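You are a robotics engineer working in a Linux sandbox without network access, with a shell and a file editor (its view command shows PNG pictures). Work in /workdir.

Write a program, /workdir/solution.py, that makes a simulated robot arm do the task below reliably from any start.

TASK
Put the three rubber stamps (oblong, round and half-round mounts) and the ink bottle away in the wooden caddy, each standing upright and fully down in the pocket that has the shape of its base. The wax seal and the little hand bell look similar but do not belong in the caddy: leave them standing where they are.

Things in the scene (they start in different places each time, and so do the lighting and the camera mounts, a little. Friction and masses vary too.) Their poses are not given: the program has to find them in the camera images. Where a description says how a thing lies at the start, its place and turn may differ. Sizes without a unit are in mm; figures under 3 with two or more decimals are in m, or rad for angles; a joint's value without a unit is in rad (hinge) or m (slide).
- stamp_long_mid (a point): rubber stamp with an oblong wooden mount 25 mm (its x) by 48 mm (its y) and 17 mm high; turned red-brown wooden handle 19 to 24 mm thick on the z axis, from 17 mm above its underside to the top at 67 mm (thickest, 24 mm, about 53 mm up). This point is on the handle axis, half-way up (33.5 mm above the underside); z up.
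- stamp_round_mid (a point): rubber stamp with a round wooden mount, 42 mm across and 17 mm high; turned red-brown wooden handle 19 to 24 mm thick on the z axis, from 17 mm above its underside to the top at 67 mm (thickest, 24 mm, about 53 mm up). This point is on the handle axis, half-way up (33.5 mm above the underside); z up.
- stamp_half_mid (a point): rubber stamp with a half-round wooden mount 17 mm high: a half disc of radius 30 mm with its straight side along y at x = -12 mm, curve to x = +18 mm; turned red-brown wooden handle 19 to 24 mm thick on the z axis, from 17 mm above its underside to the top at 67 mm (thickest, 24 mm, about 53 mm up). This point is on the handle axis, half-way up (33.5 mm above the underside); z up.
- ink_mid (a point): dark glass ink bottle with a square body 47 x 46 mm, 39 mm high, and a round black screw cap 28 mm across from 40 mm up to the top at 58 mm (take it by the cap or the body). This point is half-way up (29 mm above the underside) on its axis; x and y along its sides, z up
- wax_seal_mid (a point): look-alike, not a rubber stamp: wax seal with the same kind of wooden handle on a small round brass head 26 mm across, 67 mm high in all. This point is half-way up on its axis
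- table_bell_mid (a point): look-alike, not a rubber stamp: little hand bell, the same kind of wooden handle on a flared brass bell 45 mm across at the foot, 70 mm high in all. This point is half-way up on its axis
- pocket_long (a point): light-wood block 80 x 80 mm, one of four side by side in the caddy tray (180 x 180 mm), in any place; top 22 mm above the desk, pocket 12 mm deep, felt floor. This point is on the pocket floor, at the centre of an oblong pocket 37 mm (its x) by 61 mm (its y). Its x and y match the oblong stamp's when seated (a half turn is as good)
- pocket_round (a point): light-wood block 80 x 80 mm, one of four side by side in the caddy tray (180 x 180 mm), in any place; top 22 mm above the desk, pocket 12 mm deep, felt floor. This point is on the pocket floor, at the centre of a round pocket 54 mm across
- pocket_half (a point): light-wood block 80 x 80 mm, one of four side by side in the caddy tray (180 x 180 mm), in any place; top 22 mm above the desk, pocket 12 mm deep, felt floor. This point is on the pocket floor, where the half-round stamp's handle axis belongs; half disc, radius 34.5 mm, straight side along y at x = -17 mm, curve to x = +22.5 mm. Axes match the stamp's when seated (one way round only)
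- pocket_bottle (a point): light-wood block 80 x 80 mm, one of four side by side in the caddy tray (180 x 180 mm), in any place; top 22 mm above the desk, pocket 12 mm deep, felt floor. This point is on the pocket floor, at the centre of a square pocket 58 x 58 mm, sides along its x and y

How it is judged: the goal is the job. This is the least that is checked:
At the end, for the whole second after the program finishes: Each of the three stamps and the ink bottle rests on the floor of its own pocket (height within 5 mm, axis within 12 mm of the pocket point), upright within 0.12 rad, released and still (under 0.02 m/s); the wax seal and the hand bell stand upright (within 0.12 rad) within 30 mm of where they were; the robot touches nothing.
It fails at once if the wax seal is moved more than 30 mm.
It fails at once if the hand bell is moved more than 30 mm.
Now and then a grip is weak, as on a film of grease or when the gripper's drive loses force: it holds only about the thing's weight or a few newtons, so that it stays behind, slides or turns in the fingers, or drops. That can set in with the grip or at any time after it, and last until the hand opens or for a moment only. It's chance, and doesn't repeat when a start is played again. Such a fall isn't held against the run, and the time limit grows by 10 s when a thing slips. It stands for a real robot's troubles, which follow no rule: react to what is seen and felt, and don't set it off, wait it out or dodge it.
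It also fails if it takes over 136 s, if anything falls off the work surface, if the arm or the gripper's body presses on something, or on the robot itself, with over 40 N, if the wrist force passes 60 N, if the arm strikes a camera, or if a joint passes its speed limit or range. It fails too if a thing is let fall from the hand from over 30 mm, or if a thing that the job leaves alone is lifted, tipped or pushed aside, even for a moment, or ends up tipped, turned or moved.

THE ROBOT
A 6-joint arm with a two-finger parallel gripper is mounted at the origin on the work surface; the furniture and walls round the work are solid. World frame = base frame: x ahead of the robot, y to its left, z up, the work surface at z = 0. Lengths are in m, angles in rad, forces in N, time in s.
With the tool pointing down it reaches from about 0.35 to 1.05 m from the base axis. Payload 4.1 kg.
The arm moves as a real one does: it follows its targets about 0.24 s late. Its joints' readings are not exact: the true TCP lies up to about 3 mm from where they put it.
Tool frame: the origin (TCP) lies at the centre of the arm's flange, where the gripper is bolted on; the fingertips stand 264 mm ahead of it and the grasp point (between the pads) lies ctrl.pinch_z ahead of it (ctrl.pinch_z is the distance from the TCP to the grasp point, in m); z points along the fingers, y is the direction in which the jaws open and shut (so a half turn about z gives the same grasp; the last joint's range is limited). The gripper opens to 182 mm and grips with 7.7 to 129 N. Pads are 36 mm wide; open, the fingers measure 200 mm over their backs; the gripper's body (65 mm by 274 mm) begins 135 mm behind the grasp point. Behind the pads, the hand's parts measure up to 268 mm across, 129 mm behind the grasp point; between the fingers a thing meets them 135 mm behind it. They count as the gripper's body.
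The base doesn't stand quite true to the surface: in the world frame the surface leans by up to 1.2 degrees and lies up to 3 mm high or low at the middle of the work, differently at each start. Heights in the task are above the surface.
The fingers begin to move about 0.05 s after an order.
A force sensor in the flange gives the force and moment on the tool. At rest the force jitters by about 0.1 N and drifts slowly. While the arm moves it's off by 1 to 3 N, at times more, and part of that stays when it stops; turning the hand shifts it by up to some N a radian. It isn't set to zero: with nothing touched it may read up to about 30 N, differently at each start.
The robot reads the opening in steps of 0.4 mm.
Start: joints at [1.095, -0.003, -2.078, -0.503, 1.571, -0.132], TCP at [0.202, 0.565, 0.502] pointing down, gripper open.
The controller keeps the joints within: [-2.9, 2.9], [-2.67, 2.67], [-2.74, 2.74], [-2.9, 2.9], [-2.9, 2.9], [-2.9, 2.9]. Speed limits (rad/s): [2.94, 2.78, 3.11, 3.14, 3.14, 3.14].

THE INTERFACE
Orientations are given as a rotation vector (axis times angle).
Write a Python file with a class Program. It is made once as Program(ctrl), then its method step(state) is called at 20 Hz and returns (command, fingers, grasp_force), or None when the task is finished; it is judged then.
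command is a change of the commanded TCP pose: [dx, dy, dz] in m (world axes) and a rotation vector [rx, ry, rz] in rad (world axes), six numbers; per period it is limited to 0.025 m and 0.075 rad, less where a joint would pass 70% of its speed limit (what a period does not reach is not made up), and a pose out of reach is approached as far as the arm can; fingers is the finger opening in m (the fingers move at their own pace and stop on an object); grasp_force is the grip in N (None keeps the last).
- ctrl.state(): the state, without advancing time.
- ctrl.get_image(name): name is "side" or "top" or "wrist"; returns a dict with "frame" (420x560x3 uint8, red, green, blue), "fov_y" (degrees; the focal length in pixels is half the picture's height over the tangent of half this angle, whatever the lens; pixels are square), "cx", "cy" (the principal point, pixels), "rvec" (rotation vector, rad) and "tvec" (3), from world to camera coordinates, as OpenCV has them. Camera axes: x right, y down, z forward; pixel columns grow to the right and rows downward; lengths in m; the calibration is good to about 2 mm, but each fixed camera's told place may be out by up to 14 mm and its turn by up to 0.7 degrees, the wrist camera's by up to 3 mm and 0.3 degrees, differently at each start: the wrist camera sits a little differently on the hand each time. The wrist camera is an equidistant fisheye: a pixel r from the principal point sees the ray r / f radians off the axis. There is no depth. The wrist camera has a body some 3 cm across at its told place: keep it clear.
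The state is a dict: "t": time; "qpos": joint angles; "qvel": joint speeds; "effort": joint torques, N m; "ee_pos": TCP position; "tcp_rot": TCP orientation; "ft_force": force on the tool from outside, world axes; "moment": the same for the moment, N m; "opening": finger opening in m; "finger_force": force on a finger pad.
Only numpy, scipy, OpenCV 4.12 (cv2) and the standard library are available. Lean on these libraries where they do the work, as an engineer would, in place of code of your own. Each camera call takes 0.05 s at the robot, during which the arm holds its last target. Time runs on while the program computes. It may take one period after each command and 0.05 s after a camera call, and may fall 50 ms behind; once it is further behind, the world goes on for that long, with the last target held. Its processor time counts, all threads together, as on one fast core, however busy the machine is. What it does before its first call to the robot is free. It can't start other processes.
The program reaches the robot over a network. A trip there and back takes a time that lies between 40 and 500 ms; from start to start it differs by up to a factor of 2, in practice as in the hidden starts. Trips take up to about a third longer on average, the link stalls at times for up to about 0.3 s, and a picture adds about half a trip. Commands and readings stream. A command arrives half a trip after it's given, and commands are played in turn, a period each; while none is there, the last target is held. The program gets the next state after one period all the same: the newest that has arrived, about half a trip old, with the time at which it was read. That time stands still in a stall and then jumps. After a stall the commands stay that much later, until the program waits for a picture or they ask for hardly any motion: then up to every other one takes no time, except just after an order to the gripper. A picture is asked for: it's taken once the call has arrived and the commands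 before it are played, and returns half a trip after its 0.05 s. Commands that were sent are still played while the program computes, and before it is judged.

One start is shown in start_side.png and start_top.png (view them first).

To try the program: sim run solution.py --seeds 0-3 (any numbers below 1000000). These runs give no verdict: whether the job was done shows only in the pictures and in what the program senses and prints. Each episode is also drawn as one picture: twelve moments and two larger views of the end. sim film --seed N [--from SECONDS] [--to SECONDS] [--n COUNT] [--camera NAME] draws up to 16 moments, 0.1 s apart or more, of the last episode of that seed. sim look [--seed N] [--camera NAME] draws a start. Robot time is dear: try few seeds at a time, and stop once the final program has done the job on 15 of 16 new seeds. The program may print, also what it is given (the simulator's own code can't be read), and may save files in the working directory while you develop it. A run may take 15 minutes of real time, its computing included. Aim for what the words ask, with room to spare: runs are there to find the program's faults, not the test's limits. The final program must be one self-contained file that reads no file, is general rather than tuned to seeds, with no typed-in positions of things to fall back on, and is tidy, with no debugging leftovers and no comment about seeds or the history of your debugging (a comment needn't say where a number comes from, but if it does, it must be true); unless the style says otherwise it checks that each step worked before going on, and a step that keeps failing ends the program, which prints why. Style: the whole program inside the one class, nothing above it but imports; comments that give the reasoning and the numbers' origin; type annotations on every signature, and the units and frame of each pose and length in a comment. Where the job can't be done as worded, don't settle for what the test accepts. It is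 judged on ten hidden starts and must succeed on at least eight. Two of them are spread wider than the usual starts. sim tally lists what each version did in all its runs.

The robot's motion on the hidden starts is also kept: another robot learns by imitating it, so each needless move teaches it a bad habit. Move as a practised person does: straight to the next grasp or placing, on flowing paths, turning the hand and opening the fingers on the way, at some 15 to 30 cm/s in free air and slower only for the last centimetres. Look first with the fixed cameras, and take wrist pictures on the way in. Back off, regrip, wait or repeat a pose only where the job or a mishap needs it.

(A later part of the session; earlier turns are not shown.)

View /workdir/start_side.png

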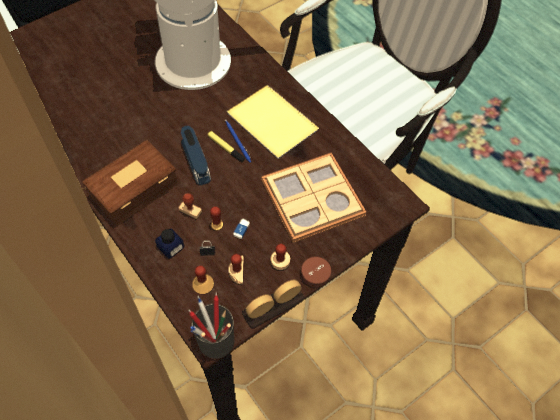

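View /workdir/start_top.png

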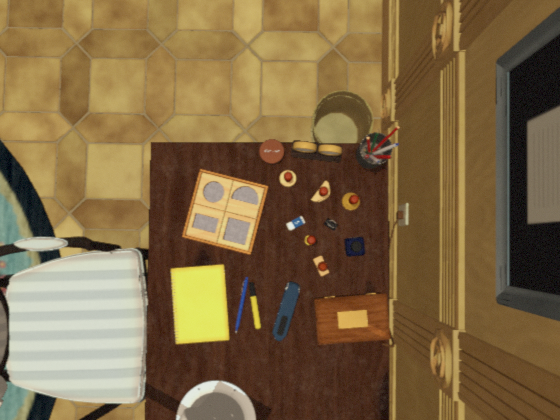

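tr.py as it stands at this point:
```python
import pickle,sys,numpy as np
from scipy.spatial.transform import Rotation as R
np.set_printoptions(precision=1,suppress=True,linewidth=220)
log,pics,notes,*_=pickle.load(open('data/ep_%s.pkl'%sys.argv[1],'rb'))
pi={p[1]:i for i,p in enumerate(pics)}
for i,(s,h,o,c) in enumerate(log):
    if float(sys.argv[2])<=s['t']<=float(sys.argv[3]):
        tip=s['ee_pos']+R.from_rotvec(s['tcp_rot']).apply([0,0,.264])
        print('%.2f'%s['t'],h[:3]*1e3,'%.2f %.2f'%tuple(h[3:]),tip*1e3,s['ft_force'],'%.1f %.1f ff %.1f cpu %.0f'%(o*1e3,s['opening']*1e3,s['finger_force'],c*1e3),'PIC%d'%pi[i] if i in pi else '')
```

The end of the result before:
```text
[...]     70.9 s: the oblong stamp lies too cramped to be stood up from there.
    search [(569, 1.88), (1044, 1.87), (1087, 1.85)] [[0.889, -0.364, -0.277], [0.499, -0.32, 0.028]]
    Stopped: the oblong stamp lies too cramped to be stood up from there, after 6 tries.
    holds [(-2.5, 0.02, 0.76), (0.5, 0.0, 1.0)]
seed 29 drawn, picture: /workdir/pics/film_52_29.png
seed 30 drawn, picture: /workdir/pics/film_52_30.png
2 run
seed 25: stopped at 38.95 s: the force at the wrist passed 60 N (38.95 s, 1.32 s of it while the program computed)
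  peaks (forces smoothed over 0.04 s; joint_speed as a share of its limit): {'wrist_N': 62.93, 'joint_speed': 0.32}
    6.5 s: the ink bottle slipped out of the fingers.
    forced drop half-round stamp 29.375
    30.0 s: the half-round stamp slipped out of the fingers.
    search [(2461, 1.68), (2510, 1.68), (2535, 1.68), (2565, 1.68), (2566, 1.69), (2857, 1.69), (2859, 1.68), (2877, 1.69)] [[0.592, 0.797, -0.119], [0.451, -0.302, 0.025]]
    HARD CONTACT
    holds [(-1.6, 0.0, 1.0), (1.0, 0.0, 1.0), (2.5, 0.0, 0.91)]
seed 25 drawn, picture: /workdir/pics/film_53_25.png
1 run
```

```bash
cd /workdir && export OMP_NUM_THREADS=1 OPENBLAS_NUM_THREADS=1; python3 tr.py 25 33 39.5 | awk 'NR%3==0 || /PIC/' | cut -c1-130; python3 tr.py 25 38.5 39.5 | cut -c1-130
```

View /workdir/pics/film_53_25.png

View /workdir/pics/film_52_29.png

```text
33.13 [ 467.2 -289.6  201.5] 1.76 0.00 [ 517.4 -281.9  203.5] [ 2.6 -4.   0.5] 52.0 52.1 ff 0.0 cpu 0 
33.28 [ 439.8 -295.   201.5] 1.62 0.00 [ 501.6 -284.3  203.3] [ 1.4 -3.4 -1.1] 52.0 52.1 ff 0.0 cpu 1 
33.43 [ 413.2 -300.3  201.5] 1.51 0.00 [ 478.4 -288.7  203.7] [ 1.3 -3.6 -0.2] 52.0 52.1 ff 0.0 cpu 0 
33.58 [ 393.9 -304.1  201.5] 1.45 0.00 [ 453.3 -295.1  205.2] [ 1.3 -3.9  1.2] 52.0 52.1 ff 0.0 cpu 0 
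33.73 [ 389.2 -305.1  201.5] 1.44 0.00 [ 427.9 -301.2  206.2] [-0.2 -3.5  1.1] 52.0 52.1 ff 0.0 cpu 1 
33.88 [ 389.2 -305.1  201.5] 1.44 0.00 [ 405.8 -305.   205.7] [-0.8 -4.1  0.5] 52.0 52.1 ff 0.0 cpu 0 
34.02 [ 389.2 -305.1  201.5] 1.44 0.00 [ 394.5 -305.6  204.2] [ 0.4 -3.6  0.6] 52.0 52.1 ff 0.0 cpu 1 
34.17 [ 390.3 -304.5  201.5] 1.43 -0.00 [ 391.2 -305.3  203. ] [ 0.7 -3.7  0.6] 46.0 52.1 ff 0.0 cpu 1217 PIC22
35.67 [ 399.8 -299.1  199.3] 1.41 -0.02 [ 389.5 -304.5  202.3] [ 0.9 -3.8  0.6] 46.0 50.2 ff 0.0 cpu 0 
35.83 [ 415.1 -290.3  189.6] 1.37 -0.07 [ 389.5 -304.5  202.3] [ 1.  -3.2  0.4] 46.0 46.3 ff 0.0 cpu 0 
35.97 [ 431.2 -281.2  174.1] 1.29 -0.14 [ 394.1 -303.3  202.7] [-0.7 -4.6  1.6] 46.0 46.0 ff 0.0 cpu 0 
36.12 [ 445.2 -273.2  158.6] 1.22 -0.22 [ 407.4 -296.9  195.9] [ 0.5 -5.1  0.7] 46.0 46.0 ff 0.0 cpu 1 
36.27 [ 458.7 -265.5  143.1] 1.14 -0.30 [ 421.2 -288.8  183. ] [ 0.1 -3.5  1.3] 46.0 46.0 ff 0.0 cpu 0 
36.42 [ 472.3 -257.7  126.8] 1.06 -0.37 [ 435.2 -280.   167.3] [-0.5 -3.5  0.3] 46.0 46.0 ff 0.0 cpu 0 
36.58 [ 485.7 -250.2  107.9] 0.99 -0.44 [ 444.1 -270.   150.3] [ 0.1 -3.1  1.2] 46.0 46.0 ff 0.0 cpu 0 
36.73 [ 491.4 -246.9   89.4] 0.95 -0.49 [ 449.5 -264.3  137.9] [-0.4 -3.4  1.2] 46.0 46.0 ff 0.0 cpu 0 
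36.87 [ 491.9 -246.6   75.8] 0.93 -0.50 [ 463.6 -259.5  126.2] [ 0.9 -4.   2.9] 46.0 46.0 ff 0.0 cpu 0 
37.02 [ 491.9 -246.6   67.1] 0.93 -0.50 [ 476.2 -252.7  108.5] [ 0.  -3.9  0.2] 46.0 46.0 ff 0.0 cpu 0 
37.17 [ 491.9 -246.6   65.2] 0.93 -0.50 [ 483.2 -248.7   91. ] [ 1.1 -2.5  1.3] 46.0 46.0 ff 0.0 cpu 0 
37.32 [ 491.9 -246.6   65.2] 0.93 -0.50 [ 483.5 -246.6   76. ] [-0.5 -2.9  0.2] 46.0 46.0 ff 0.0 cpu 0 
37.47 [ 491.9 -246.6   65.2] 0.93 -0.50 [ 487.8 -246.6   68.7] [-0.3 -3.4  0.6] 46.0 46.0 ff 0.0 cpu 0 
37.62 [ 491.5 -247.2   64. ] 0.93 -0.50 [ 490.4 -246.3   66.3] [ 0.4 -2.6  0.3] 46.0 46.0 ff 0.0 cpu 33 PIC23
37.94 [ 488.9 -250.7   56.3] 0.93 -0.50 [ 492.1 -246.3   66.1] [ 0.2 -3.3  0.9] 46.0 46.0 ff 0.0 cpu 0 
38.09 [ 486.3 -254.3   48.5] 0.93 -0.50 [ 493.1 -246.7   65.6] [ 0.3 -3.3  0.4] 46.0 46.0 ff 0.0 cpu 0 
38.25 [ 483.7 -257.8   40.7] 0.93 -0.50 [ 496.2 -248.1   62.2] [-0.1 -3.6  0.7] 46.0 46.0 ff 0.0 cpu 0 
38.39 [ 481.1 -261.4   32.9] 0.93 -0.50 [ 494.1 -249.8   54.7] [ 1.  -3.2  0.6] 46.0 46.0 ff 0.0 cpu 0 
38.54 [ 478.5 -265.    25.1] 0.93 -0.50 [ 487.6 -254.2   45.1] [ 0.7 -3.7  1.2] 46.0 46.0 ff 0.0 cpu 0 
38.70 [ 476.2 -268.2   18.1] 0.93 -0.50 [ 483.3 -259.3   36.6] [-0.6 -3.2  0.9] 46.0 46.0 ff 0.0 cpu 0 
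38.84 [ 474.9 -270.    14.2] 0.93 -0.50 [ 480.4 -263.1   29.1] [-0.7 -2.8  1.6] 46.0 46.0 ff 0.0 cpu 0 
38.50 [ 479.4 -263.8   27.7] 0.93 -0.50 [ 489.1 -252.8   47.6] [-0.1 -3.   1. ] 46.0 46.0 ff 0.0 cpu 0 
38.54 [ 478.5 -265.    25.1] 0.93 -0.50 [ 487.6 -254.2   45.1] [ 0.7 -3.7  1.2] 46.0 46.0 ff 0.0 cpu 0 
38.60 [ 477.7 -266.2   22.5] 0.93 -0.50 [ 485.8 -256.2   41.9] [-0.1 -3.5  0.7] 46.0 46.0 ff 0.0 cpu 0 
38.65 [ 476.9 -267.3   20.1] 0.93 -0.50 [ 484.5 -257.8   39.2] [-0.3 -3.8  0.8] 46.0 46.0 ff 0.0 cpu 0 
38.70 [ 476.2 -268.2   18.1] 0.93 -0.50 [ 483.3 -259.3   36.6] [-0.6 -3.2  0.9] 46.0 46.0 ff 0.0 cpu 0 
38.74 [ 475.7 -268.9   16.5] 0.93 -0.50 [ 482.4 -260.5   34.4] [ 0.  -3.4  0.2] 46.0 46.0 ff 0.0 cpu 1 
38.80 [ 475.3 -269.5   15.2] 0.93 -0.50 [ 481.2 -262.1   31.3] [-0.4 -3.3  0.9] 46.0 46.0 ff 0.0 cpu 0 
38.84 [ 474.9 -270.    14.2] 0.93 -0.50 [ 480.4 -263.1   29.1] [-0.7 -2.8  1.6] 46.0 46.0 ff 0.0 cpu 0 
38.89 [ 474.9 -270.    26.9] 0.93 -0.50 [ 480.  -264.3   26.9] [-1.4 17.9 30.4] 46.0 46.0 ff 14.8 cpu 0
```

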